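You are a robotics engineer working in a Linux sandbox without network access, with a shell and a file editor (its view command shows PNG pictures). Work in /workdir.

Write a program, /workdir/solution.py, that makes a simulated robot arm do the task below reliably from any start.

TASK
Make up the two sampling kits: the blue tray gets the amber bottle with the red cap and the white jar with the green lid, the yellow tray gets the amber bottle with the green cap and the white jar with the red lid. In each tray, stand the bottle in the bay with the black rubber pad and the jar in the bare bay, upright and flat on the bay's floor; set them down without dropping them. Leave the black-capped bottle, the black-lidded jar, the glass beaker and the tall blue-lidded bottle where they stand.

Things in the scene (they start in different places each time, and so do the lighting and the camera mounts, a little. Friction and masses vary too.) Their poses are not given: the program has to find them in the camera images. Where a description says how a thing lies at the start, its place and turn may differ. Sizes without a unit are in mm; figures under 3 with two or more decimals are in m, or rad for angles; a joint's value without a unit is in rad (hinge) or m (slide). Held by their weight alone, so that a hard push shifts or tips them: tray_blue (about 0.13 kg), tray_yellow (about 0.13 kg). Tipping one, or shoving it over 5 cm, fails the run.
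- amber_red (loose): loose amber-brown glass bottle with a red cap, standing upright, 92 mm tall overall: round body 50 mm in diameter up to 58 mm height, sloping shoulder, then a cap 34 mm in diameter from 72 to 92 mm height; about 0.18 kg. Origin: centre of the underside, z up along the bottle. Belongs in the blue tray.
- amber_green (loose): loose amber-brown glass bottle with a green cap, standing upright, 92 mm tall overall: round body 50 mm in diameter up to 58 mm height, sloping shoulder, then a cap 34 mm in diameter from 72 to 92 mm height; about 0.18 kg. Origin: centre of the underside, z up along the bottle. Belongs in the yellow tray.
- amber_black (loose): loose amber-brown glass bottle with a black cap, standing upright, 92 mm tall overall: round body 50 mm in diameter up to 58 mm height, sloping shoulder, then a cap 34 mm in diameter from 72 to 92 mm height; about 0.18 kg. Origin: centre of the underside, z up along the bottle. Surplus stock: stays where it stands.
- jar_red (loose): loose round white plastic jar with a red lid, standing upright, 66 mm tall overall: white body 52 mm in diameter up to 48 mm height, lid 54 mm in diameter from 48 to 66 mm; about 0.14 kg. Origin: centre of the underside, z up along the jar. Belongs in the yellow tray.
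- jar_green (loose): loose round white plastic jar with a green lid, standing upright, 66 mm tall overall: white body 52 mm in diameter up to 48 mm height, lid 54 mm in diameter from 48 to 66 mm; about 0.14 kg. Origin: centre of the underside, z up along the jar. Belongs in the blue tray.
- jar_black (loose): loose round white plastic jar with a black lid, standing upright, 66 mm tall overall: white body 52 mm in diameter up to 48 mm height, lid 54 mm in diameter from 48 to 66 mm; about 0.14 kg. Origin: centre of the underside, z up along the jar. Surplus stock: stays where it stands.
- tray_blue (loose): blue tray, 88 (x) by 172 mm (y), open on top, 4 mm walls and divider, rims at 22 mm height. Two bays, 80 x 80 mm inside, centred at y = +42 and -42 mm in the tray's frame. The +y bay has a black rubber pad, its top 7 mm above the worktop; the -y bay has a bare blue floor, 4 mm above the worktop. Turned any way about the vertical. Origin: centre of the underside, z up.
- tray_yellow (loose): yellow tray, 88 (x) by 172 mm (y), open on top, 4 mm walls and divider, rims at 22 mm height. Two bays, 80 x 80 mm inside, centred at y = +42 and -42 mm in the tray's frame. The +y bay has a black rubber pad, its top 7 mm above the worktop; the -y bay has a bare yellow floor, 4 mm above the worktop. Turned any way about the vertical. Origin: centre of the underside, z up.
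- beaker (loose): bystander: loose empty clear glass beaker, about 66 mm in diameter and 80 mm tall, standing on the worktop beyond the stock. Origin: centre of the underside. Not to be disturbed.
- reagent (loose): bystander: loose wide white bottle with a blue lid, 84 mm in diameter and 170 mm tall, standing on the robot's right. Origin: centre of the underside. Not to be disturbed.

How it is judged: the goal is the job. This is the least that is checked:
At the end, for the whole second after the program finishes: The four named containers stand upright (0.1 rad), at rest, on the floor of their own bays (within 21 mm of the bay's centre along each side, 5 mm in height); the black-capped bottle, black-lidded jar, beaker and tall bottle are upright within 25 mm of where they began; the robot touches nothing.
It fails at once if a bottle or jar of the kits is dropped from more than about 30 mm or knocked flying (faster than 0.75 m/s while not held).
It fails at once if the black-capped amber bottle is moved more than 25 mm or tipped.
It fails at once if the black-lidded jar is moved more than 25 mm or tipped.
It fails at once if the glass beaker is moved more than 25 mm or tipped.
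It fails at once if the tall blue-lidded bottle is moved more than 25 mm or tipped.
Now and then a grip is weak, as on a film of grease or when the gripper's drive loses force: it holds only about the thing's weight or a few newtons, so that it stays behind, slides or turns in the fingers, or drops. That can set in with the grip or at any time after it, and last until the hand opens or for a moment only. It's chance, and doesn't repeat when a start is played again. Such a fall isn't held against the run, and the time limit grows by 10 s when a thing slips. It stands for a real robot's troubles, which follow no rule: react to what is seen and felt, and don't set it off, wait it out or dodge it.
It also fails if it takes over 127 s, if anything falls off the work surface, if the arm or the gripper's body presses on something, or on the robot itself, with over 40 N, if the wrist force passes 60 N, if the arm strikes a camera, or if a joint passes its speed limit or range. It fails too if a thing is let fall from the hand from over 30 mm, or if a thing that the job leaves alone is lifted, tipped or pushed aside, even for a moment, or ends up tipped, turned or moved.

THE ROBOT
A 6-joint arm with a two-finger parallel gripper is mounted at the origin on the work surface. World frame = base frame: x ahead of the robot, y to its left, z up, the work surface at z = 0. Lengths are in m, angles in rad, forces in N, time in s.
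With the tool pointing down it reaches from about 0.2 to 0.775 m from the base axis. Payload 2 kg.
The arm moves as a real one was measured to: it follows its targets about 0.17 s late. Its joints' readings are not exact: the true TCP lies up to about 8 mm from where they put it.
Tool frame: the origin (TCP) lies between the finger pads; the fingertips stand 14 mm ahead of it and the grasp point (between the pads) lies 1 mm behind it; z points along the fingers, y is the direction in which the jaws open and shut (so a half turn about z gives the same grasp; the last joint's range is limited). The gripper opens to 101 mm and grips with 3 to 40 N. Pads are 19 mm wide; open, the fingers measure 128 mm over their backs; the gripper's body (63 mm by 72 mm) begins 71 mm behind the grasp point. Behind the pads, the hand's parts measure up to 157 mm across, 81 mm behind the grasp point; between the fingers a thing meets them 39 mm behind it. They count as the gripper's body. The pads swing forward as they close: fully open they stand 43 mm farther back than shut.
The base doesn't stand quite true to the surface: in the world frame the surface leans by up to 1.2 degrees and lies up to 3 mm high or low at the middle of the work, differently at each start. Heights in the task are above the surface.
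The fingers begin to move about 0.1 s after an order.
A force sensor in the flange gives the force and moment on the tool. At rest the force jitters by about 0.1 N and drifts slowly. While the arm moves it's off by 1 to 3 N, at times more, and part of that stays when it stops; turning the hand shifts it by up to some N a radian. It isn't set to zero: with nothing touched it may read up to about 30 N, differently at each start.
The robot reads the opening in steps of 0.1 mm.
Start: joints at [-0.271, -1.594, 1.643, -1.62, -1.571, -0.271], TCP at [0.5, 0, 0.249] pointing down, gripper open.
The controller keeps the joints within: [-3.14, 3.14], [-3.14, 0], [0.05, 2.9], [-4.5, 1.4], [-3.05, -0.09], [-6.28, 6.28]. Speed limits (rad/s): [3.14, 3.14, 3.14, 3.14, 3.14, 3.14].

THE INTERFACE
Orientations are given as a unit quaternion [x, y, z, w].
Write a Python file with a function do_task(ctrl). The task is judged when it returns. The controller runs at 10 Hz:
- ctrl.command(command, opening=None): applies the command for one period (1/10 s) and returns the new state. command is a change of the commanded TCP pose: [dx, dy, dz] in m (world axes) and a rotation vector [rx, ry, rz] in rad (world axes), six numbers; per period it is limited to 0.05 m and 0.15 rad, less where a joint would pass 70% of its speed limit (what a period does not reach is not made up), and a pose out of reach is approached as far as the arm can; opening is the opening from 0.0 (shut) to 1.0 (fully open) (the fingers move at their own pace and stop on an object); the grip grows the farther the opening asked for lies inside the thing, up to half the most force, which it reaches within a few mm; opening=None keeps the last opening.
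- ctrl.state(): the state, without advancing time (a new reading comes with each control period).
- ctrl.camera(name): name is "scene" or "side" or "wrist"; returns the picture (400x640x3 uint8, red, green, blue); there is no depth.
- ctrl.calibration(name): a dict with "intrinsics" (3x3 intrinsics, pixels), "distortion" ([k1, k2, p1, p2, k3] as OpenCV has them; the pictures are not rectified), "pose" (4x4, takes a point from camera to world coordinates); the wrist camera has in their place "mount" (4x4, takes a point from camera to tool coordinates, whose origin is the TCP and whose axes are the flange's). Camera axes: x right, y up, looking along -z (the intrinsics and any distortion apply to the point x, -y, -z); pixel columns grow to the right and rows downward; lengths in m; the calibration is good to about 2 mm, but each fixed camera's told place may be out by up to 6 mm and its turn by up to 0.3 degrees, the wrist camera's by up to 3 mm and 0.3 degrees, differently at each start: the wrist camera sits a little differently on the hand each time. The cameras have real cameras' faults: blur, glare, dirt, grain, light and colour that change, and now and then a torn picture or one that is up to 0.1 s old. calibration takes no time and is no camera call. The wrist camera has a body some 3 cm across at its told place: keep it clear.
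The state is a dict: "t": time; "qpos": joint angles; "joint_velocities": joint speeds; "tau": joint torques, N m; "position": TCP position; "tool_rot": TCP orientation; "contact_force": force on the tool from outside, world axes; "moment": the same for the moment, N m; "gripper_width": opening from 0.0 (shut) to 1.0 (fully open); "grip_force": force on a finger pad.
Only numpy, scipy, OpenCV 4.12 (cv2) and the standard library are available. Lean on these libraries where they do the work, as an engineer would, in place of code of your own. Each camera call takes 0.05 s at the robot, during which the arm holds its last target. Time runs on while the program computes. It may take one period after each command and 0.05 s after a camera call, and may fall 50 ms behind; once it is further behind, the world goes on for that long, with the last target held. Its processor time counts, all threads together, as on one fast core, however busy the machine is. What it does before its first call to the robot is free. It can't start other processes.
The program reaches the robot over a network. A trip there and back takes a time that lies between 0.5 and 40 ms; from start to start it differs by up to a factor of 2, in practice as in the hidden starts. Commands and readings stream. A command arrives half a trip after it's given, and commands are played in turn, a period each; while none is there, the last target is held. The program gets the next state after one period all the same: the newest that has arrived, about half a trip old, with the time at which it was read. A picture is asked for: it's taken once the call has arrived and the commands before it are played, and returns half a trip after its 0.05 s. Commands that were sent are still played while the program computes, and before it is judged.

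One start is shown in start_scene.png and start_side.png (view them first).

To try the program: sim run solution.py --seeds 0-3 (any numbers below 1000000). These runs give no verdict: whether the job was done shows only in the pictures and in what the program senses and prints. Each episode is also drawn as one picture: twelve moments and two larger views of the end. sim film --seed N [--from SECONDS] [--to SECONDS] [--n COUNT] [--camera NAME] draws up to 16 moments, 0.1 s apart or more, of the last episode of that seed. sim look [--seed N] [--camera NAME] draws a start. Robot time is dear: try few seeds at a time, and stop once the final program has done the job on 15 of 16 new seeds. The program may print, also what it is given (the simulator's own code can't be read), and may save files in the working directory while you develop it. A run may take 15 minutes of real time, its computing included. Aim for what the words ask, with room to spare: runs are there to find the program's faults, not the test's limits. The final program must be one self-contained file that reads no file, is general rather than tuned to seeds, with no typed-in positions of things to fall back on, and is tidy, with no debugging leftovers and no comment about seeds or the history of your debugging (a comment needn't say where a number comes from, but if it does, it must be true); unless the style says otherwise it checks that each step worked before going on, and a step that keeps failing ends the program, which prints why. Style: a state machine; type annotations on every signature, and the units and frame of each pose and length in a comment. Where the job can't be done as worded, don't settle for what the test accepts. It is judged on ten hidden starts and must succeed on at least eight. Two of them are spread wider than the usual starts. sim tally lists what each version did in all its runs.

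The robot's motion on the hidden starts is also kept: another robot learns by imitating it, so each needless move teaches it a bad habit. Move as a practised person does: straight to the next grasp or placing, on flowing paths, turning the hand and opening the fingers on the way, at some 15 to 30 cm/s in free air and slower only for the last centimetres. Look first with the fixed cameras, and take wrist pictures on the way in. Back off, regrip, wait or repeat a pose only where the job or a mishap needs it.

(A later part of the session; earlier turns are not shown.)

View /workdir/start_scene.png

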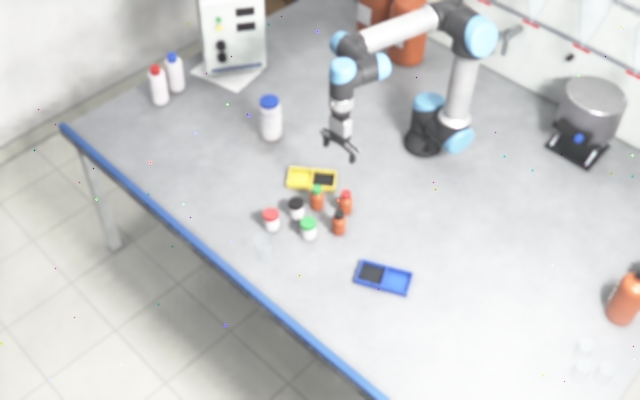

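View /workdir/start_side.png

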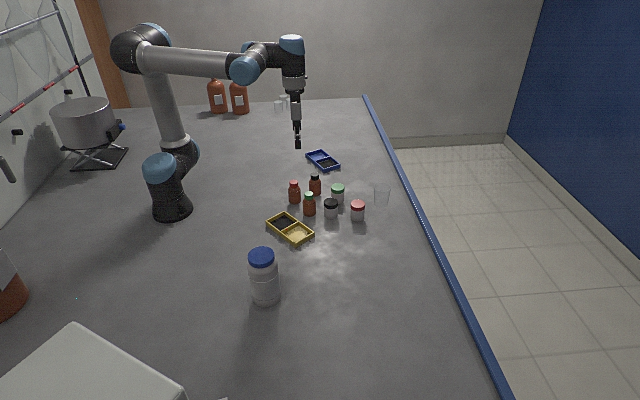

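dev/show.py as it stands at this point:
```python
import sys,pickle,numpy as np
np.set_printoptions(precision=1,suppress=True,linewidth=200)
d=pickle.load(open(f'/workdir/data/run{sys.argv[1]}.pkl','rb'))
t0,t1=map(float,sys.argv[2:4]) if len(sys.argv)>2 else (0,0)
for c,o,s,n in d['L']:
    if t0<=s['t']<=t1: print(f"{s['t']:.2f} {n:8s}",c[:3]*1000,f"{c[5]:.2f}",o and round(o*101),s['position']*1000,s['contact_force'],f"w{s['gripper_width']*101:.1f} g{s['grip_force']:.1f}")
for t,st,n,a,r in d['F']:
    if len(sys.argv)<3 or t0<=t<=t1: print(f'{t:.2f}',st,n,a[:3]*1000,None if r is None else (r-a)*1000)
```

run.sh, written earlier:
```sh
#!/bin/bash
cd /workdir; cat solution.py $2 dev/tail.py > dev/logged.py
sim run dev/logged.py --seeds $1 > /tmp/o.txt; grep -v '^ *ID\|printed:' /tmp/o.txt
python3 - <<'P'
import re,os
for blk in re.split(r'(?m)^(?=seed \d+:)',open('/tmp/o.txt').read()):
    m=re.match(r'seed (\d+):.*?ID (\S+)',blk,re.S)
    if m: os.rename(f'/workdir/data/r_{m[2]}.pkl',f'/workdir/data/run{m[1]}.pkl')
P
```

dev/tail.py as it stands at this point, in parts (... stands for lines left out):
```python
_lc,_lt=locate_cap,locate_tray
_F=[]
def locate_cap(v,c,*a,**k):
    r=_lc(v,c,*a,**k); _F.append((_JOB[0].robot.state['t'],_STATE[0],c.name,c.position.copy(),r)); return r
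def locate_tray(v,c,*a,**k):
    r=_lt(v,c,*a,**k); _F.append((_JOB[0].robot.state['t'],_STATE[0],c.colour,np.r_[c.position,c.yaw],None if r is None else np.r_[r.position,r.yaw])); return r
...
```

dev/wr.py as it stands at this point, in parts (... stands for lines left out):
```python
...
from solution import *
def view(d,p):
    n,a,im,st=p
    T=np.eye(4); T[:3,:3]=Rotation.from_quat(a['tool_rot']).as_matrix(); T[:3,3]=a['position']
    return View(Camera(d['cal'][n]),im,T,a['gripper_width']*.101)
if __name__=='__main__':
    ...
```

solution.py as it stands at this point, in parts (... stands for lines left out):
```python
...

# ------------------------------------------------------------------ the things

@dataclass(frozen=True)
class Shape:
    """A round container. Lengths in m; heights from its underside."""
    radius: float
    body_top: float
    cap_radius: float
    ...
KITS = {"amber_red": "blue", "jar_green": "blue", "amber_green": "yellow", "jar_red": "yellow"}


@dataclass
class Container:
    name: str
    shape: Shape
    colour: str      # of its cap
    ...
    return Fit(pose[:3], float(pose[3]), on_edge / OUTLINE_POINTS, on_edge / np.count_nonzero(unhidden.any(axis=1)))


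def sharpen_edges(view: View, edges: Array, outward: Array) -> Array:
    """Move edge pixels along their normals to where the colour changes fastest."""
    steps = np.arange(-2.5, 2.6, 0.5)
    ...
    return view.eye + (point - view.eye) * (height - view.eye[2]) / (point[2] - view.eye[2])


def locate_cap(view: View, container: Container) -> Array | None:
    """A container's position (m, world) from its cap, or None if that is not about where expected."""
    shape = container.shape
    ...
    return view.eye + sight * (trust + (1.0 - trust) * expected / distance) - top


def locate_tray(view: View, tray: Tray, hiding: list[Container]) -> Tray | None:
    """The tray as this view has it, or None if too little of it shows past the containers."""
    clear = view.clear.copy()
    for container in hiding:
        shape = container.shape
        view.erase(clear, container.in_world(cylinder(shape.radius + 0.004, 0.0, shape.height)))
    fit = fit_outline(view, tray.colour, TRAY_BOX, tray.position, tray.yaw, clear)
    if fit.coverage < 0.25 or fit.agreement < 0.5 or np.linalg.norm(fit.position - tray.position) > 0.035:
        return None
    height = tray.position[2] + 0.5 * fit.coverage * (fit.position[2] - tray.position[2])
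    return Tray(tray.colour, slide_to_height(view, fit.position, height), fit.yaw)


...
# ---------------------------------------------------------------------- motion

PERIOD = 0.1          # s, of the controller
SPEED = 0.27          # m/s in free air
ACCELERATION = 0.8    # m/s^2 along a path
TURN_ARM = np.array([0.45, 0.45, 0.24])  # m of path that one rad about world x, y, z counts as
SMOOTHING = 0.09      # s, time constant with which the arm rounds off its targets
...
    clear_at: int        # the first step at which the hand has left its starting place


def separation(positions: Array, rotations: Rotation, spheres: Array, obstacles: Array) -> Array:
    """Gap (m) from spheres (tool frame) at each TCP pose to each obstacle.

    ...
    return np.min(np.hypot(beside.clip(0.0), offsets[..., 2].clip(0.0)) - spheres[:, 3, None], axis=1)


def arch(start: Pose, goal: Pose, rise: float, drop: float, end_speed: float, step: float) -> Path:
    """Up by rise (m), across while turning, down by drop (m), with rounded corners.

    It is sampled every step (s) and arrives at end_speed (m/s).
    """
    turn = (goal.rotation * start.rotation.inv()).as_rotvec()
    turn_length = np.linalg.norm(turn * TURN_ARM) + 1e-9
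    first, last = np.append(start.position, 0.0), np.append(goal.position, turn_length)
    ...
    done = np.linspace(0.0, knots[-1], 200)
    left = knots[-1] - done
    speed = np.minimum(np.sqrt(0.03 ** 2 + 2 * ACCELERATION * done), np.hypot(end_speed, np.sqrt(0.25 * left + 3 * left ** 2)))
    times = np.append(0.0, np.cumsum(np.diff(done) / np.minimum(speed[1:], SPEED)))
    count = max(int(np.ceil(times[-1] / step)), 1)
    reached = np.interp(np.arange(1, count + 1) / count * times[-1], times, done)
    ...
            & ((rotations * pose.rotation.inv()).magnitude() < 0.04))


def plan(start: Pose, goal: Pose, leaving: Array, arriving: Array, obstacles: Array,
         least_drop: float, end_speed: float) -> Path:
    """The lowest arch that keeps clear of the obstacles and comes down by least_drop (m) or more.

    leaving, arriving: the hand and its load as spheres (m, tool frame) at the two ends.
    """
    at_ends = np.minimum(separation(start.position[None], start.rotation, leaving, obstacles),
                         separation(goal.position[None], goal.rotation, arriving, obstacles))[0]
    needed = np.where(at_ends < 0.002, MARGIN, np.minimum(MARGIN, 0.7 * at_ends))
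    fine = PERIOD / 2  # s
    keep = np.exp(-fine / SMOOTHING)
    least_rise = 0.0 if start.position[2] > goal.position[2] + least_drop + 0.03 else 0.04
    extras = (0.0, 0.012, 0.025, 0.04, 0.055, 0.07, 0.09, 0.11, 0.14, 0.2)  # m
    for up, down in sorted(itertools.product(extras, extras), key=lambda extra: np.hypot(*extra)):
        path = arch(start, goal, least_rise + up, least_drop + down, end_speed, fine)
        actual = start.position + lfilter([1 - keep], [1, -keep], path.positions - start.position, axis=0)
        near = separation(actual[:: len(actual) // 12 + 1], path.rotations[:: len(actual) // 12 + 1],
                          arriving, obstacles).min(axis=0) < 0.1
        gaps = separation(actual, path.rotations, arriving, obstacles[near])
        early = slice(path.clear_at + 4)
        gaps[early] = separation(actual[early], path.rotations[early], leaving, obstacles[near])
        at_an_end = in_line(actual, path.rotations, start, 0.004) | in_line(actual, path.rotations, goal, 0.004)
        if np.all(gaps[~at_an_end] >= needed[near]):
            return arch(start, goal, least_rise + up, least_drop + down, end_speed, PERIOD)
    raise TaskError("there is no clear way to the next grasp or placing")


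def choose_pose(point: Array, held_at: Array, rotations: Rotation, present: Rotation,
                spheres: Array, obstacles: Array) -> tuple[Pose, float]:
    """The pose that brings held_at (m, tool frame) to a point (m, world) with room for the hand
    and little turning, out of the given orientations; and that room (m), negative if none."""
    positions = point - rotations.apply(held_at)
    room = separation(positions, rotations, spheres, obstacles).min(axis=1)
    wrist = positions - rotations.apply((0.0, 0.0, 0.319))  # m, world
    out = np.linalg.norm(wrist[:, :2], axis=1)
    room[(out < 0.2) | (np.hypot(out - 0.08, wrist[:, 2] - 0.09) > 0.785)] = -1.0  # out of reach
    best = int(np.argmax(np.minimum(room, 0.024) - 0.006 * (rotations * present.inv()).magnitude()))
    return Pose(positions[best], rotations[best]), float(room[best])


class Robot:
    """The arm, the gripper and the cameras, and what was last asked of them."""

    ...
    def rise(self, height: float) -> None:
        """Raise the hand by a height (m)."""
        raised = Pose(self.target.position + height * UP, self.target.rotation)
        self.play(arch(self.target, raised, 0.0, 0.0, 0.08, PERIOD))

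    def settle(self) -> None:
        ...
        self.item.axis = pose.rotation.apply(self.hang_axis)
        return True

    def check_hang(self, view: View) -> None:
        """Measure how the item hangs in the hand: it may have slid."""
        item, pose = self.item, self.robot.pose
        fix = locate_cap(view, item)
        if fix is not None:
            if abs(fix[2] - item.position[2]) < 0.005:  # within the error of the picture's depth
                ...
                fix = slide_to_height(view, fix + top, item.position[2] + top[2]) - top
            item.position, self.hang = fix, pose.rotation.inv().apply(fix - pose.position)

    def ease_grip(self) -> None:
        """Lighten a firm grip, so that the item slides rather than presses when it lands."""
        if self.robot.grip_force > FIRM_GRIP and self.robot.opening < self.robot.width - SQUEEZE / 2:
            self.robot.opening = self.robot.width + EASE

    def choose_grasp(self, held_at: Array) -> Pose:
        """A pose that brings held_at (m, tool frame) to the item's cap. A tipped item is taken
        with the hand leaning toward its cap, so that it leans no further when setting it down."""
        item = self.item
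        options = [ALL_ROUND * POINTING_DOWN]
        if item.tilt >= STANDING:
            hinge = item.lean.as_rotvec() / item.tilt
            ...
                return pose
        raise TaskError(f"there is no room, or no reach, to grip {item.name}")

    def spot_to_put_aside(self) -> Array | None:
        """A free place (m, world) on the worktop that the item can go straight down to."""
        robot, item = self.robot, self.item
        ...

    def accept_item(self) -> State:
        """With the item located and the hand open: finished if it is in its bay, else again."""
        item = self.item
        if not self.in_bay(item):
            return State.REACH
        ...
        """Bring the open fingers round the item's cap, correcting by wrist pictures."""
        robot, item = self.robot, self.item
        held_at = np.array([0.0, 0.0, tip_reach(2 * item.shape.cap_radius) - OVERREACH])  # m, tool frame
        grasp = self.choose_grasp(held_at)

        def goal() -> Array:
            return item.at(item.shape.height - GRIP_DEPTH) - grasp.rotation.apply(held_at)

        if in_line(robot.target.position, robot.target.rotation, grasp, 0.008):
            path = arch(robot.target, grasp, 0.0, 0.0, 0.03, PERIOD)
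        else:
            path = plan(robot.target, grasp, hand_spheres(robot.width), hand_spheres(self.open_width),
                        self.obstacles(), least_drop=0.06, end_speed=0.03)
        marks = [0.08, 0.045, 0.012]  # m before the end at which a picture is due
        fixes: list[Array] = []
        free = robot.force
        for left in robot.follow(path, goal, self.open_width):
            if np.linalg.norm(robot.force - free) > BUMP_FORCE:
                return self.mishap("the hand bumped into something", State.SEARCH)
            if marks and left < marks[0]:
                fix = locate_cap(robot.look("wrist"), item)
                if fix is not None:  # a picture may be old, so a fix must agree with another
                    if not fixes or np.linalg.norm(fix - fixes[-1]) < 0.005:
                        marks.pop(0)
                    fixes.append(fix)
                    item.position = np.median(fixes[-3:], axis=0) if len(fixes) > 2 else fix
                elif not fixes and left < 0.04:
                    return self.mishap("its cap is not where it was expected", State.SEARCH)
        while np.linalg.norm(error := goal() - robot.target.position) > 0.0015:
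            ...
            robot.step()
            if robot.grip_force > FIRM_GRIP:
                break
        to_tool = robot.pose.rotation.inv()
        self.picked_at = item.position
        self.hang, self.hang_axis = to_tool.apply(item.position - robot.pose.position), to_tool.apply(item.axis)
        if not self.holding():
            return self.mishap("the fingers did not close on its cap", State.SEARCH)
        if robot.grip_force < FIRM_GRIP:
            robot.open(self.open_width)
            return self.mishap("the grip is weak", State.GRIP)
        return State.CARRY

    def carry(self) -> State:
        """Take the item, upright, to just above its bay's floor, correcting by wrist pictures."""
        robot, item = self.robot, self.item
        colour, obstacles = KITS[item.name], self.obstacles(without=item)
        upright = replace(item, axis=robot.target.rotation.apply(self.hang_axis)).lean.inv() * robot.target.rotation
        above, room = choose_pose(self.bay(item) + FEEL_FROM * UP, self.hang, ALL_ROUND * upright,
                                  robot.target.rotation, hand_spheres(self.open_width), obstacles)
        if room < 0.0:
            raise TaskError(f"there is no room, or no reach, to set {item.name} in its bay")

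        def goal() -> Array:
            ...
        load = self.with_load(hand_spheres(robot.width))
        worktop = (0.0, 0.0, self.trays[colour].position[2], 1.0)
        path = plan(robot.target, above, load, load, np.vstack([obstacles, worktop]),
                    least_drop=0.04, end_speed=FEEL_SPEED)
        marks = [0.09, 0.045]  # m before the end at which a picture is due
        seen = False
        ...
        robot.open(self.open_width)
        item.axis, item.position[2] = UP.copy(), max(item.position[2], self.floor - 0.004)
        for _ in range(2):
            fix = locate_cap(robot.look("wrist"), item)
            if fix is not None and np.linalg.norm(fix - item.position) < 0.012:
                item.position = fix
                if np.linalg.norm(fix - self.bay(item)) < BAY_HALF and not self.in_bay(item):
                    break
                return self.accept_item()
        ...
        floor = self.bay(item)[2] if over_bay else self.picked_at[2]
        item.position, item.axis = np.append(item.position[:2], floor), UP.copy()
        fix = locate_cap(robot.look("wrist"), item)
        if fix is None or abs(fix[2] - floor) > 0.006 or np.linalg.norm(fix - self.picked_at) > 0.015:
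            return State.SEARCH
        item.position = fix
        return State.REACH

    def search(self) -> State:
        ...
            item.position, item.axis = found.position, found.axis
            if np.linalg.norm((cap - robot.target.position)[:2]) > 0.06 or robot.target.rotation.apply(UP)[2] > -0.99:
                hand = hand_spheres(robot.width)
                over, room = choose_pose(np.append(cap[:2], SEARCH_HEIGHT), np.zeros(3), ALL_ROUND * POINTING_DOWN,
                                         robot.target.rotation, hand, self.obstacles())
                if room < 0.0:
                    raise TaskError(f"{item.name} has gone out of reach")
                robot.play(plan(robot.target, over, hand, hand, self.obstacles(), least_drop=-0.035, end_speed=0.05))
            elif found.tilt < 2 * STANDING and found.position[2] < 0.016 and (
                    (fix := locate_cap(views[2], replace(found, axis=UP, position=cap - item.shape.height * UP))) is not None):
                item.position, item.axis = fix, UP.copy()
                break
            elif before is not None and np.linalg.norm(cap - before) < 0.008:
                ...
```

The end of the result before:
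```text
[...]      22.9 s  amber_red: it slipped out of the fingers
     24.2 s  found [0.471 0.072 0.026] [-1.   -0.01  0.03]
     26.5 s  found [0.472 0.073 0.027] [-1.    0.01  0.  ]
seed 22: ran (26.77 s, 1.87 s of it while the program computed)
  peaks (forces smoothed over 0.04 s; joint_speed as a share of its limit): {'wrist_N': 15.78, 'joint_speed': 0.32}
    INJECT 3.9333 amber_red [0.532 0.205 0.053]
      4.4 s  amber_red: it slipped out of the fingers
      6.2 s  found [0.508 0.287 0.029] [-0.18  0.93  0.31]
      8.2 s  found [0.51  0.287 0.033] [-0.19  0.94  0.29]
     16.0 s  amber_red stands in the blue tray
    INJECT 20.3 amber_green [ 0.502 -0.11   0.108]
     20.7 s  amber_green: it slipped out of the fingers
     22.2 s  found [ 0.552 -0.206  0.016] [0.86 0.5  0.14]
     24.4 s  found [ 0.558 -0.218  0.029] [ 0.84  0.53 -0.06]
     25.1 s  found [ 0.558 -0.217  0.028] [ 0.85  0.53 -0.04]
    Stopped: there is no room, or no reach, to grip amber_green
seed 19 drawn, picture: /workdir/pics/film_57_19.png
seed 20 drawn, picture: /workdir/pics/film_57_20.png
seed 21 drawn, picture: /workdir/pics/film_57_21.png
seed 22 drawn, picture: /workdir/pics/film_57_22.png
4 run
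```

```bash
cd /workdir; ls data | grep -v '^s'; sim film --seed 21 --from 22.4 --to 29.2 --n 12 --camera side; python3 dev/show.py 21 26 30
```

View /workdir/pics/film_57_21.png

View /workdir/pics/film_57_22.png

```text
motion.pkl
r_1.67083.pkl
r_1.68852.pkl
res.pkl
run10.pkl
run11.pkl
run12.pkl
run13.pkl
run14.pkl
run15.pkl
run16.pkl
run17.pkl
run18.pkl
run22.pkl
run3.pkl
run4.pkl
run5.pkl
run6.pkl
run7.pkl
run8.pkl
run9.pkl
picture: /workdir/pics/part_0_21.png
Traceback (most recent call last):
  File "/workdir/dev/show.py", line 3, in <module>
    d=pickle.load(open(f'/workdir/data/run{sys.argv[1]}.pkl','rb'))
                  ~~~~^^^^^^^^^^^^^^^^^^^^^^^^^^^^^^^^^^^^^^^^^^^^
FileNotFoundError: [Errno 2] No such file or directory: '/workdir/data/run21.pkl'
```

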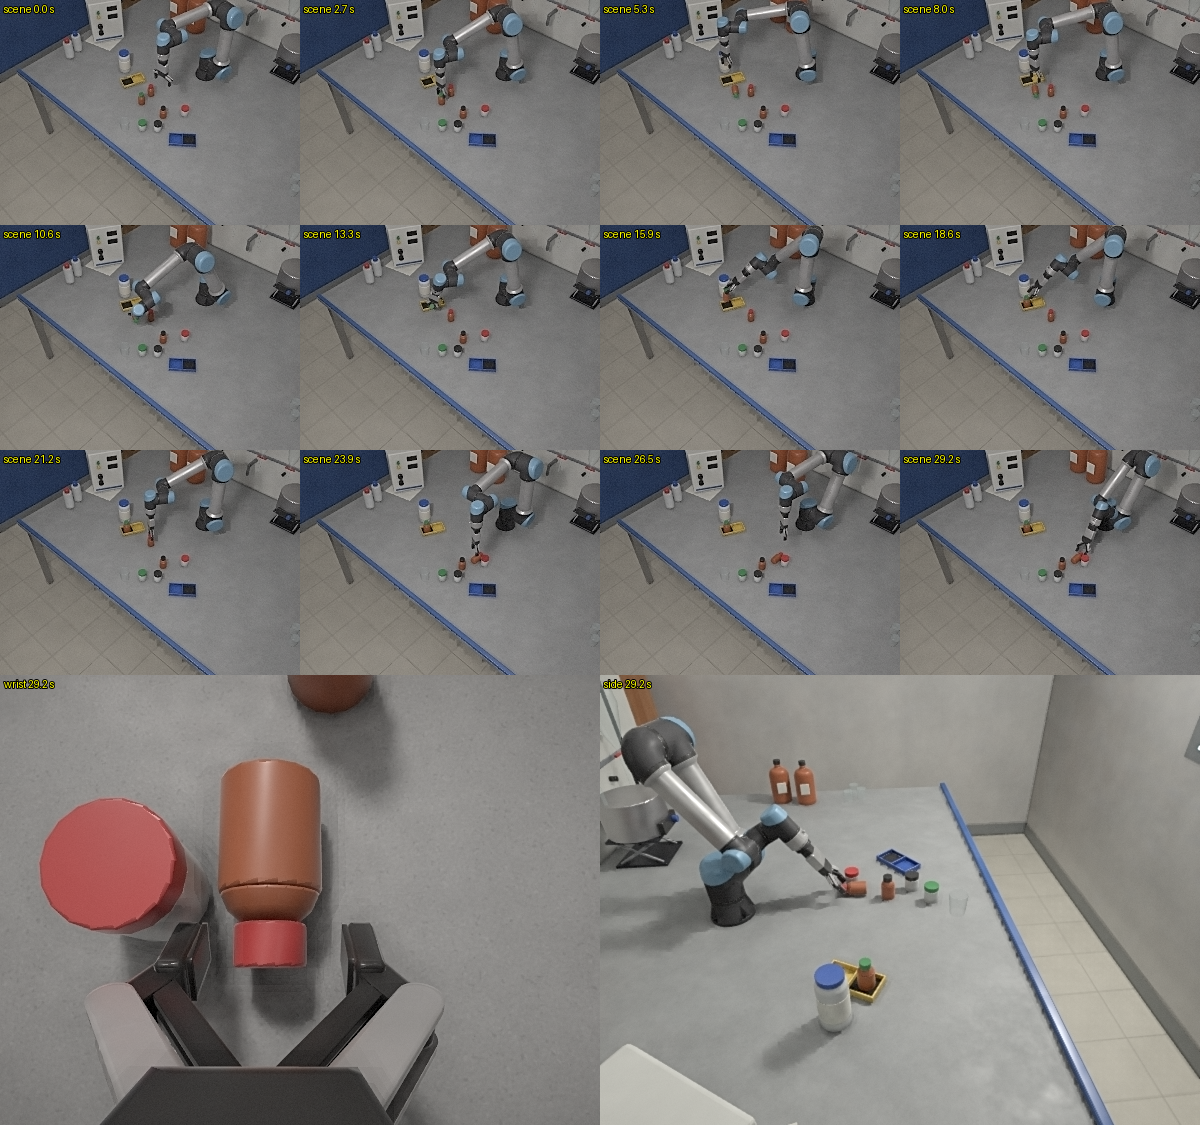

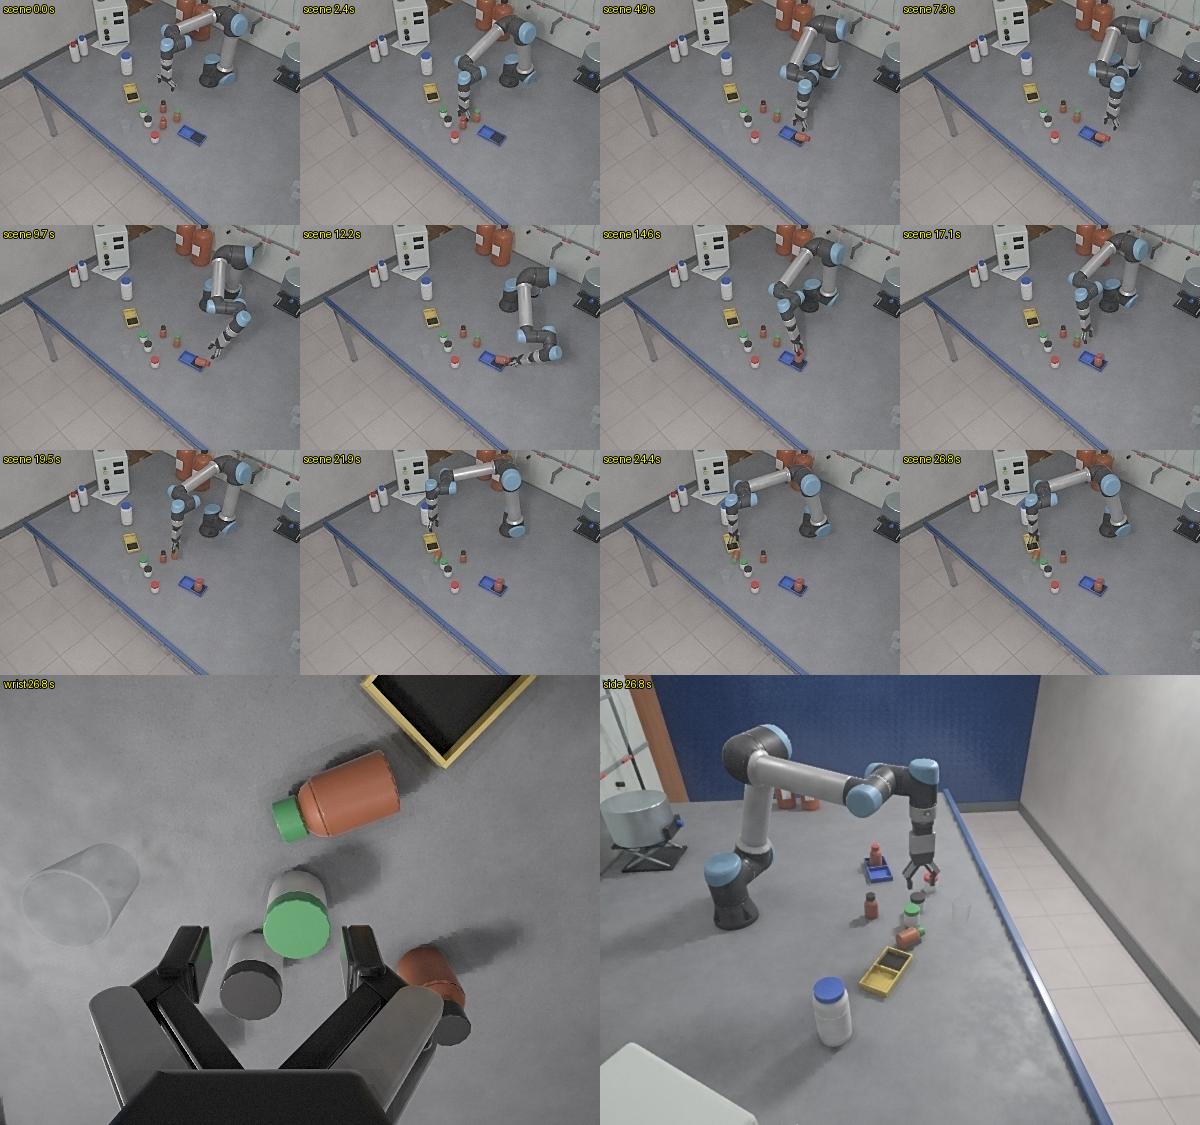

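```bash
cd /workdir; rm data/r_*; python3 - <<'E'
s=open('solution.py').read()
def rep(a,b):
    global s
    assert s.count(a)==1,(s.count(a),a)
    s=s.replace(a,b)
def between(a,b,new):
    global s
    assert s.count(a)==1,a
    i=s.index(a); j=s.index(b,i); s=s[:i]+new+s[j:]
between("@dataclass\nclass Fit:","def sharpen_edges",'''@dataclass
class Fit:
    position: Array   # m, world: the model's origin
    turn: Array       # rotation vector (rad, world) of the model about its origin
    coverage: float   # the share of the whole outline that lies on an edge
    agreement: float  # the same share of the outline's unhidden part


def fit_outline(view: View, colour: str, model: Array, position: Array, hinges: Array, clear: Array) -> Fit:
    """Fit the outline of a convex model (m, world axes) to the edge of a colour.

    The model starts at position (m, world) and may turn about the hinges (rows of unit
    vectors, world). Only the pixels where clear is 1 are used.
    """
    start = pose = np.append(position, np.zeros(len(hinges)))
    rows = np.arange(OUTLINE_POINTS)

    def pixels(points: Array, at: Array) -> Array:
        return view.project(points @ cv2.Rodrigues(at[3:] @ hinges)[0].T + at[:3])

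    for reach in (26, 8, 3):  # pixels searched to each side of the outline
        corners = pixels(model, pose)
        hull = cv2.convexHull(corners.astype(np.float32), returnPoints=False).ravel()
        hull = np.append(hull, hull[0])
        sides = np.diff(corners[hull], axis=0)
        lengths = np.linalg.norm(sides, axis=1) + 1e-9
        knots = np.append(0.0, np.cumsum(lengths))
        along = (rows + 0.5) / OUTLINE_POINTS * knots[-1]
        points = np.column_stack([np.interp(along, knots, axis) for axis in model[hull].T])
        outward = (sides[:, ::-1] * (1, -1) / lengths[:, None])[np.searchsorted(knots, along) - 1]

        steps = np.arange(-reach - 3, reach + 3.1, 0.5)
        rays = pixels(points, pose)[:, None] + steps[:, None] * outward[:, None]
        unhidden = cv2.erode(sample(clear, rays), np.ones((1, 13)), borderValue=0) > 0.99
        drop = unhidden * cv2.filter2D(sample(view.evidence(colour), rays), -1,
                                       np.sign(np.arange(6, -7, -1))[None] / 6)
        best = np.argmax(drop * (1.0 - 0.3 * abs(steps) / reach), axis=1)
        seen = drop[rows, best] > 0.15
        if seen.sum() < 12:
            return Fit(position, np.zeros(3), 0.0, 0.0)
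        points, outward, edges = points[seen], outward[seen], rays[rows, best][seen]
        if reach == 3:
            edges = sharpen_edges(view, sharpen_edges(view, edges, outward), outward)
        leeway = np.append((0.02, 0.02, 0.01 / np.sqrt(reach)), np.full(len(hinges), 0.15))  # m, rad

        def misfit(trial: Array) -> Array:
            return np.append(np.sum((pixels(points, trial) - edges) * outward, axis=1), (trial - start) / leeway)

        fit = least_squares(misfit, pose, loss="cauchy", f_scale=max(reach / 5, 0.8),
                            x_scale=(0.001, 0.001, 0.003, 0.02, 0.02)[:len(pose)], max_nfev=7, ftol=1e-3)
        pose = fit.x
    on_edge = np.count_nonzero(abs(fit.fun[:len(points)]) < 1.5)
    return Fit(pose[:3], pose[3:] @ hinges, on_edge / OUTLINE_POINTS, on_edge / np.count_nonzero(unhidden.any(axis=1)))


''')
between("def locate_cap(","def locate_tray(",'''def locate_cap(view: View, container: Container, may_lean: bool = False) -> Container | None:
    """The container as its cap shows it, or None if that is not about where expected."""
    shape, expected = container.shape, container.at(container.shape.height)
    hinges = container.lean.as_matrix().T[:2 if may_lean else 0]
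    fit = Fit(expected, np.zeros(3), 0.0, 0.0)
    for depth in (shape.height - shape.cap_base, 0.0):  # its side may mirror another colour: then its top alone
        model = container.lean.apply(cylinder(shape.cap_radius - FACETS, -depth, 0.0))
        trial = fit_outline(view, container.colour, model, expected, hinges, view.clear)
        if trial.agreement > fit.agreement and trial.coverage > 0.3:
            fit = trial
        if fit.agreement > 0.75:
            break
    if fit.agreement < 0.5 or abs(fit.position[2] - expected[2]) > 0.03:
        return None
    # The height comes from the cap's apparent size, which counts for more from close by.
    trust = 1.0 / (1.0 + (np.linalg.norm(fit.position - view.eye) / 0.28) ** 4)
    top = fit.position
    if not may_lean:
        top = slide_to_height(view, top, expected[2] + trust * (top[2] - expected[2]))
    axis = Rotation.from_rotvec(fit.turn).apply(container.axis)
    return replace(container, position=top - shape.height * axis, axis=axis)


''')
rep("fit = fit_outline(view, tray.colour, TRAY_BOX, tray.position, tray.yaw, clear)","fit = fit_outline(view, tray.colour, posed(TRAY_BOX, np.zeros(3), tray.yaw), tray.position, UP[None], clear)")
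rep("height), fit.yaw)","height), tray.yaw + fit.turn[2])")

# arm geometry
rep('''def arch(start: Pose, goal: Pose, rise: float, drop: float, end_speed: float, step: float) -> Path:''','''def arm_room(positions: Array, rotations: Rotation, obstacles: Array, spare: float) -> Array:
    """Gap (m) from the arm's wrist joints to the nearest obstacle at each TCP pose; -1 where the
    arm is within spare (m) of being stretched out or folded up, or its wrist nearly straight."""
    fingers = rotations.apply(UP).reshape(-1, 3)
    last_joint = positions - WRIST_TO_TCP * fingers  # m, world
    out = np.maximum(np.linalg.norm(last_joint[:, :2], axis=1), WRIST_OFFSET)
    swing = np.arctan2(last_joint[:, 1], last_joint[:, 0]) - np.arcsin(WRIST_OFFSET / out)
    aside = np.c_[-np.sin(swing), np.cos(swing), np.zeros(len(swing))]  # the elbow's axis
    back = np.cross(aside, fingers)
    bent = np.linalg.norm(back, axis=1, keepdims=True) + 1e-9
    first_joint = last_joint + WRIST_LINK * back / bent
    forearm_end = first_joint - WRIST_OFFSET * aside
    span = np.linalg.norm(forearm_end - SHOULDER_HEIGHT * UP, axis=1)
    room = np.minimum(gaps(np.stack([last_joint, first_joint, forearm_end], axis=1), np.full(3, 0.065), obstacles).min(axis=1),
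                      first_joint[:, 2] - 0.09)
    usable = (span > ARM_SPAN[0] + spare) & (span < ARM_SPAN[1] - spare) & (bent[:, 0] > 0.4) & (out > 0.17 + spare)
    return np.where(usable, room, -1.0)


def arch(start: Pose, goal: Pose, rise: float, drop: float, speeds: tuple[float, float], step: float) -> Path:''')
between("def separation(","def arm_room",'''def gaps(centres: Array, radii: Array, obstacles: Array) -> Array:
    """Gap (m) from each set of spheres (m, world) to each obstacle.

    Obstacles are upright cylinders: rows of x, y, top, radius (m, world).
    """
    offsets = centres[:, :, None] - obstacles[:, :3]
    beside = np.hypot(offsets[..., 0], offsets[..., 1]) - obstacles[:, 3]
    return np.min(np.hypot(beside.clip(0.0), offsets[..., 2].clip(0.0)) - radii[:, None], axis=1)


def separation(positions: Array, rotations: Rotation, spheres: Array, obstacles: Array) -> Array:
    """Gap (m) from spheres (m, tool frame) at each TCP pose to each obstacle."""
    turned = spheres[:, :3] @ rotations.as_matrix().reshape(-1, 3, 3).transpose(0, 2, 1)
    return gaps(positions[:, None] + turned, spheres[:, 3], obstacles)


''')
rep('''    It is sampled every step (s) and arrives at end_speed (m/s).
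    """
''','''    It is sampled every step (s); speeds (m/s) are those on the way and on arriving.
    """
    top_speed, end_speed = speeds
''')
rep("np.minimum(speed[1:], SPEED)","np.minimum(speed[1:], top_speed)")
rep("SPEED = 0.27          # m/s in free air\n","""SPEED = 0.27          # m/s in free air, with the hand empty
LOADED_SPEED = 0.21   # m/s in free air, with a container
""")
rep('''

@dataclass
class Pose:''','''
# The arm's links (m), those of a UR5e.
SHOULDER_HEIGHT, WRIST_OFFSET, WRIST_LINK, WRIST_TO_TCP = 0.1625, 0.1333, 0.0997, 0.319
ARM_SPAN = (0.24, 0.805)  # m, least and most from the shoulder to the forearm's end


@dataclass
class Pose:''')
between("def plan(start","class Robot:",'''def plan(start: Pose, goal: Pose, leaving: Array, arriving: Array, obstacles: Array,
         least_drop: float, speeds: tuple[float, float]) -> Path:
    """The lowest arch that keeps clear of the obstacles and comes down by least_drop (m) or more.

    leaving, arriving: the hand and its load as spheres (m, tool frame) at the two ends.
    """
    at_ends = np.minimum(separation(start.position[None], start.rotation, leaving, obstacles),
                         separation(goal.position[None], goal.rotation, arriving, obstacles))[0]
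    needed = np.where(at_ends < 0.002, MARGIN, np.minimum(MARGIN, 0.7 * at_ends))
    keep = np.exp(-PERIOD / 2 / SMOOTHING)
    least_rise = 0.0 if start.position[2] > goal.position[2] + least_drop + 0.03 else 0.04
    extras = (0.0, 0.012, 0.025, 0.04, 0.055, 0.07, 0.09, 0.11, 0.14, 0.2)  # m
    for up, down in sorted(itertools.product(extras, extras), key=lambda extra: np.hypot(*extra)):
        path = arch(start, goal, least_rise + up, least_drop + down, speeds, PERIOD / 2)
        actual = start.position + lfilter([1 - keep], [1, -keep], path.positions - start.position, axis=0)
        early, late = slice(path.clear_at + 4), slice(path.clear_at + 4, None)
        room = np.vstack([separation(actual[part], path.rotations[part], spheres, obstacles)
                          for part, spheres in ((early, leaving), (late, arriving)) if len(actual[part])])
        at_an_end = in_line(actual, path.rotations, start, 0.004) | in_line(actual, path.rotations, goal, 0.004)
        if np.all(room[~at_an_end] >= needed) and arm_room(actual, path.rotations, obstacles, 0.0).min() > 0.0:
            return arch(start, goal, least_rise + up, least_drop + down, speeds, PERIOD)
    raise TaskError("there is no clear way to the next grasp or placing")


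def choose_pose(point: Array, held_at: Array, rotations: Rotation, present: Rotation,
                spheres: Array, obstacles: Array) -> Pose | None:
    """Out of the given orientations, the pose that brings held_at (m, tool frame) to a point
    (m, world) with room for the hand and little turning; None if none has room."""
    positions = point - rotations.apply(held_at)
    room = np.minimum(separation(positions, rotations, spheres, obstacles).min(axis=1),
                      arm_room(positions, rotations, obstacles, spare=0.025))
    merit = np.minimum(room, 0.024) - 0.006 * (rotations * present.inv()).magnitude()
    best = int(np.argmax(np.where(room > 0.0, merit, -np.inf)))
    return Pose(positions[best], rotations[best]) if room[best] > 0.0 else None


''')
rep("0.0, 0.0, 0.08, PERIOD)","0.0, 0.0, (SPEED, 0.08), PERIOD)")
between("    def check_hang(","    def ease_grip",'''    def check_hang(self, view: View, may_lean: bool = False) -> None:
        """Measure how the item hangs in the hand: it may have slid."""
        item, pose = self.item, self.robot.pose
        fix = locate_cap(view, item, may_lean)
        if fix is not None:
            top, expected = fix.at(item.shape.height), item.at(item.shape.height)
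            if item.tilt < STANDING and abs(top[2] - expected[2]) < 0.005:  # within the picture's error
                top = slide_to_height(view, top, expected[2])
            item.position, item.axis = top - item.shape.height * fix.axis, fix.axis
            self.take_hang()

    def take_hang(self) -> None:
        """Note the item's pose in the tool frame."""
        pose = self.robot.pose
        self.hang, self.hang_axis = pose.rotation.inv().apply([self.item.position - pose.position, self.item.axis])

''')
rep("        item, pose = self.item, self.robot.pose\n        fix = locate_cap(view, item, may","        item = self.item\n        fix = locate_cap(view, item, may")
between("    def choose_grasp(","    def spot_to_put_aside",'''    def choose_grasp(self, held_at: Array) -> Pose | None:
        """A pose that brings held_at (m, tool frame) to the item's cap, and from which the item
        can be stood in its bay. A tipped item is taken with the hand leaning toward its cap,
        so that the hand need not lie flat to set it down."""
        item, present = self.item, self.robot.target.rotation
        options = [ALL_ROUND * POINTING_DOWN]
        if item.tilt >= STANDING:
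            hinge = item.lean.as_rotvec() / item.tilt
            square = turns(np.arctan2(item.axis[1], item.axis[0]) + np.array([0.0, np.pi])) * POINTING_DOWN
            square = square[np.argsort((square * present.inv()).magnitude())]
            options = [Rotation.from_rotvec(hinge * min(item.tilt, lean)) * square[i:i + 1]
                       for lean in (0.8, 0.6, 1.0, 0.4, 0.25, 0.1) for i in (0, 1)]
        for rotations in options:
            grasp = choose_pose(item.at(item.shape.height - GRIP_DEPTH), held_at, rotations, present,
                                hand_spheres(self.open_width), self.obstacles(without=item))
            if grasp and self.choose_placing(grasp.rotation, item.axis, grasp.rotation.inv().apply(item.position - grasp.position)):
                return grasp
        return None

    def choose_placing(self, rotation: Rotation, axis: Array, hang: Array) -> Pose | None:
        """A pose that holds the item upright just above its bay's floor, if the hand's rotation
        and the item's axis (world) are as given now, and its underside is at hang (m, tool frame)."""
        upright = replace(self.item, axis=axis).lean.inv() * rotation
        worktop = (0.0, 0.0, self.bay(self.item)[2], 1.0)
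        return choose_pose(self.bay(self.item) + FEEL_FROM * UP, hang, ALL_ROUND * upright, rotation,
                           hand_spheres(self.open_width), np.vstack([self.obstacles(without=self.item), worktop]))

''')
rep('''        grasp = self.choose_grasp(held_at)

''','''        grasp = self.choose_grasp(held_at)
        if grasp is None:
            if len(self.todo) == 1:
                raise TaskError(f"there is no room, or no reach, to grip {item.name} and stand it in its bay")
            remedy = self.mishap("there is no room to move it yet", State.REACH)
            self.todo.append(self.todo.pop(0))
            return remedy

''')
rep("grasp, 0.0, 0.0, 0.03, PERIOD)","grasp, 0.0, 0.0, (SPEED, 0.03), PERIOD)")
rep("least_drop=0.06, end_speed=0.03)","least_drop=0.06, speeds=(SPEED, 0.03))")
between('''                fix = locate_cap(robot.look("wrist"), item)
                if fix is not None:  # a picture''',"                elif not fixes and",'''                fix = locate_cap(robot.look("wrist"), item, may_lean=tipped)
                if fix is not None:  # a picture may be old, so a fix must agree with another
                    tops.append(fix.at(item.shape.height))
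                    if len(tops) == 1 or np.linalg.norm(tops[-1] - tops[-2]) < 0.005:
                        marks.pop(0)
                    top = np.median(tops[-3:], axis=0) if len(tops) > 2 else tops[-1]
                    item.position, item.axis = top - item.shape.height * fix.axis, fix.axis
''')
rep("elif not fixes and","elif not tops and")
rep("        fixes: list[Array] = []\n        free = robot.force\n","        tops: list[Array] = []  # m, world: where the pictures have put the cap's top\n        tipped, free = item.tilt >= STANDING, robot.force\n")
rep('''        to_tool = robot.pose.rotation.inv()
        self.picked_at = item.position
        self.hang, self.hang_axis = to_tool.apply(item.position - robot.pose.position), to_tool.apply(item.axis)
''','''        self.picked_at = item.position
        self.take_hang()
''')
rep('''            return self.mishap("the grip is weak", State.GRIP)
''','''            return self.mishap("the grip is weak", State.GRIP)
        if item.tilt >= STANDING:  # the pads square it up as they close
            top = item.at(item.shape.height)
            axis = robot.pose.rotation.apply(self.hang_axis * (1, 0, 1))
            item.axis = axis / np.linalg.norm(axis)
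            item.position = top - item.shape.height * item.axis
            self.take_hang()
            self.check_hang(robot.look("wrist"), may_lean=True)
''')
between("        upright = replace(item, axis=robot.target","            raise TaskError(f\"there is no room, or no reach, to set",'''        above = self.choose_placing(robot.target.rotation, robot.target.rotation.apply(self.hang_axis), self.hang)
        if above is None:
''')
rep("least_drop=0.04, end_speed=FEEL_SPEED)","least_drop=0.04, speeds=(LOADED_SPEED, FEEL_SPEED))")
rep('''            if fix is not None and np.linalg.norm(fix - item.position) < 0.012:
                item.position = fix
                if np.linalg.norm(fix - self.bay(item)) < BAY_HALF''','''            if fix is not None and np.linalg.norm(fix.position - item.position) < 0.012:
                item.position = fix.position
                if np.linalg.norm(item.position - self.bay(item)) < BAY_HALF''')
rep('''        if fix is None or abs(fix[2] - floor) > 0.006 or np.linalg.norm(fix - self.picked_at) > 0.015:
            return State.SEARCH
        item.position = fix
''','''        if fix is None or abs(fix.position[2] - floor) > 0.006 or np.linalg.norm(fix.position - self.picked_at) > 0.015:
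            return State.SEARCH
        item.position = fix.position
''')
rep('''                over, room = choose_pose(''','''                over = choose_pose(''')
rep('''                                         robot.target.rotation, hand, self.obstacles())
                if room < 0.0:''','''                                   robot.target.rotation, hand, self.obstacles())
                if over is None:''')
rep("least_drop=-0.035, end_speed=0.05)","least_drop=-0.035, speeds=(SPEED, 0.05))")
rep("item.position, item.axis = fix, UP.copy()","item.position, item.axis = fix.position, fix.axis")
open('solution.py','w').write(s)
t=open('dev/tail.py').read()
t=t.replace("c.position.copy(),r)); return r","np.r_[c.position,c.axis],None if r is None else np.r_[r.position,r.axis])); return r")
t=t.replace("P=c.P,","P=[(n,a,cv2.imencode('.jpg',im,[1,97,cv2.IMWRITE_JPEG_SAMPLING_FACTOR,0x111111])[1],st) for n,a,im,st in c.P],")
open('dev/tail.py','w').write(t)
t=open('dev/wr.py').read()
t=t.replace("    T=np.eye(4)","    if im.ndim<3: im=cv2.imdecode(im,1)\n    T=np.eye(4)")
open('dev/wr.py','w').write(t)
E
python3 - <<'E'
import sys,pickle; sys.path.insert(0,'/workdir')
from solution import *
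# check the assumed link lengths against logged joint angles
d=pickle.load(open('/workdir/data/run22.pkl','rb')); e=[]
for c,o,s,n in d['L']:
    q=s['qpos']; T=np.eye(4)
    for qi,di,a,al in zip(q,(.1625,0,0,.1333,.0997,.319),(0,-.425,-.3922,0,0,0),(1,0,0,1,-1,0)):
        al*=np.pi/2;c_,s_=np.cos(qi),np.sin(qi)
        T=T@np.array([[c_,-s_*np.cos(al),s_*np.sin(al),a*c_],[s_,c_*np.cos(al),-c_*np.sin(al),a*s_],[0,np.sin(al),np.cos(al),di],[0,0,0,1]])
    e.append(T[:3,3]*(-1,-1,1)-s['position'])
print(np.abs(e).max(0))
E
dev/run.sh 19-22 dev/drop.py | grep -v inspect
```

```text
[0.00053479 0.00092846 0.00013449]
seed 19: ran (35.76 s, 1.44 s of it while the program computed)
  peaks (forces smoothed over 0.04 s; joint_speed as a share of its limit): {'wrist_N': 17.01, 'joint_speed': 0.25}
    INJECT 4.0333 jar_red [0.506 0.249 0.052]
      4.5 s  jar_red: it slipped out of the fingers
      6.5 s  found [0.436 0.297 0.028] [-0.73  0.54  0.42]
      7.2 s  found [0.439 0.296 0.034] [-0.72  0.55  0.42]
     15.2 s  jar_red stands in the yellow tray
    INJECT 18.75 amber_green [0.463 0.165 0.049]
     19.2 s  amber_green: it slipped out of the fingers
     21.1 s  found [0.489 0.245 0.038] [0.18 0.95 0.25]
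     23.0 s  found [0.489 0.244 0.039] [0.16 0.97 0.17]
     23.0 s  amber_green: there is no room to move it yet
     29.0 s  amber_red stands in the blue tray
     34.3 s  jar_green stands in the blue tray
    Stopped: there is no room, or no reach, to grip amber_green and stand it in its bay
seed 20: ran (61.52 s, 2.2 s of it while the program computed)
  peaks (forces smoothed over 0.04 s; joint_speed as a share of its limit): {'wrist_N': 18.84, 'joint_speed': 0.26}
    INJECT 3.2 jar_red [ 0.467 -0.004  0.026]
      3.6 s  jar_red: it slipped out of the fingers
      5.6 s  found [0.472 0.059 0.027] [ 0.61 -0.79  0.  ]
      7.7 s  found [0.471 0.058 0.027] [ 0.63 -0.78  0.02]
      7.7 s  jar_red: there is no room to move it yet
    INJECT 10.7 amber_green [0.53  0.085 0.087]
     11.2 s  amber_green: it slipped out of the fingers
     13.0 s  found [0.492 0.159 0.023] [-0.75  0.66  0.07]
     15.0 s  found [0.493 0.159 0.022] [-0.74  0.67  0.08]
     23.7 s  amber_green stands in the yellow tray
     29.7 s  jar_red: it slipped out of the fingers
     31.8 s  found [0.469 0.056 0.024] [ 0.66 -0.75  0.03]
     34.6 s  found [0.471 0.057 0.027] [ 0.62 -0.78  0.06]
     44.1 s  jar_red stands in the yellow tray
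     47.7 s  amber_red: it slipped out of the fingers
     52.8 s  amber_red stands in the blue tray
     58.6 s  jar_green stands in the blue tray
     60.0 s  both kits are made up
seed 21: ran (51.68 s, 1.68 s of it while the program computed)
  peaks (forces smoothed over 0.04 s; joint_speed as a share of its limit): {'wrist_N': 14.01, 'joint_speed': 0.31}
    INJECT 3.75 amber_green [ 0.511 -0.238  0.049]
      4.2 s  amber_green: it slipped out of the fingers
      5.9 s  found [ 0.488 -0.271  0.028] [ 0.16  0.99 -0.05]
      8.3 s  found [ 0.49  -0.275  0.03 ] [ 0.17  0.99 -0.02]
      8.3 s  amber_green: there is no room to move it yet
    INJECT 11.375 amber_red [ 0.447 -0.128  0.12 ]
     11.8 s  amber_red: it slipped out of the fingers
     13.0 s  found [0.425 0.014 0.026] [-0.51  0.86  0.02]
     15.1 s  found [0.426 0.016 0.02 ] [-0.5   0.86  0.14]
     15.1 s  amber_red: there is no room to move it yet
     21.5 s  jar_green stands in the blue tray
     21.5 s  amber_red: there is no room to move it yet
     28.6 s  jar_red stands in the yellow tray
     38.4 s  amber_green stands in the yellow tray
     48.7 s  amber_red stands in the blue tray
     50.1 s  both kits are made up
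seed 22: ran (53.42 s, 1.97 s of it while the program computed)
  peaks (forces smoothed over 0.04 s; joint_speed as a share of its limit): {'wrist_N': 20.39, 'joint_speed': 0.33}
    INJECT 3.975 amber_red [0.536 0.193 0.052]
      4.5 s  amber_red: it slipped out of the fingers
      6.3 s  found [0.514 0.283 0.019] [-0.12  0.96  0.27]
      8.2 s  found [0.519 0.28  0.034] [-0.16  0.98  0.09]
     17.5 s  amber_red stands in the blue tray
    INJECT 22.2833 amber_green [ 0.501 -0.106  0.108]
     22.7 s  amber_green: it slipped out of the fingers
     24.1 s  found [ 0.551 -0.187  0.028] [0.98 0.18 0.  ]
     26.2 s  found [ 0.552 -0.19   0.031] [ 0.97  0.21 -0.08]
     35.8 s  amber_green stands in the yellow tray
     43.3 s  jar_green stands in the blue tray
     50.4 s  jar_red stands in the yellow tray
     51.8 s  both kits are made up
seed 19 drawn, picture: /workdir/pics/film_61_19.png
seed 20 drawn, picture: /workdir/pics/film_61_20.png
seed 21 drawn, picture: /workdir/pics/film_61_21.png
seed 22 drawn, picture: /workdir/pics/film_61_22.png
4 run
```

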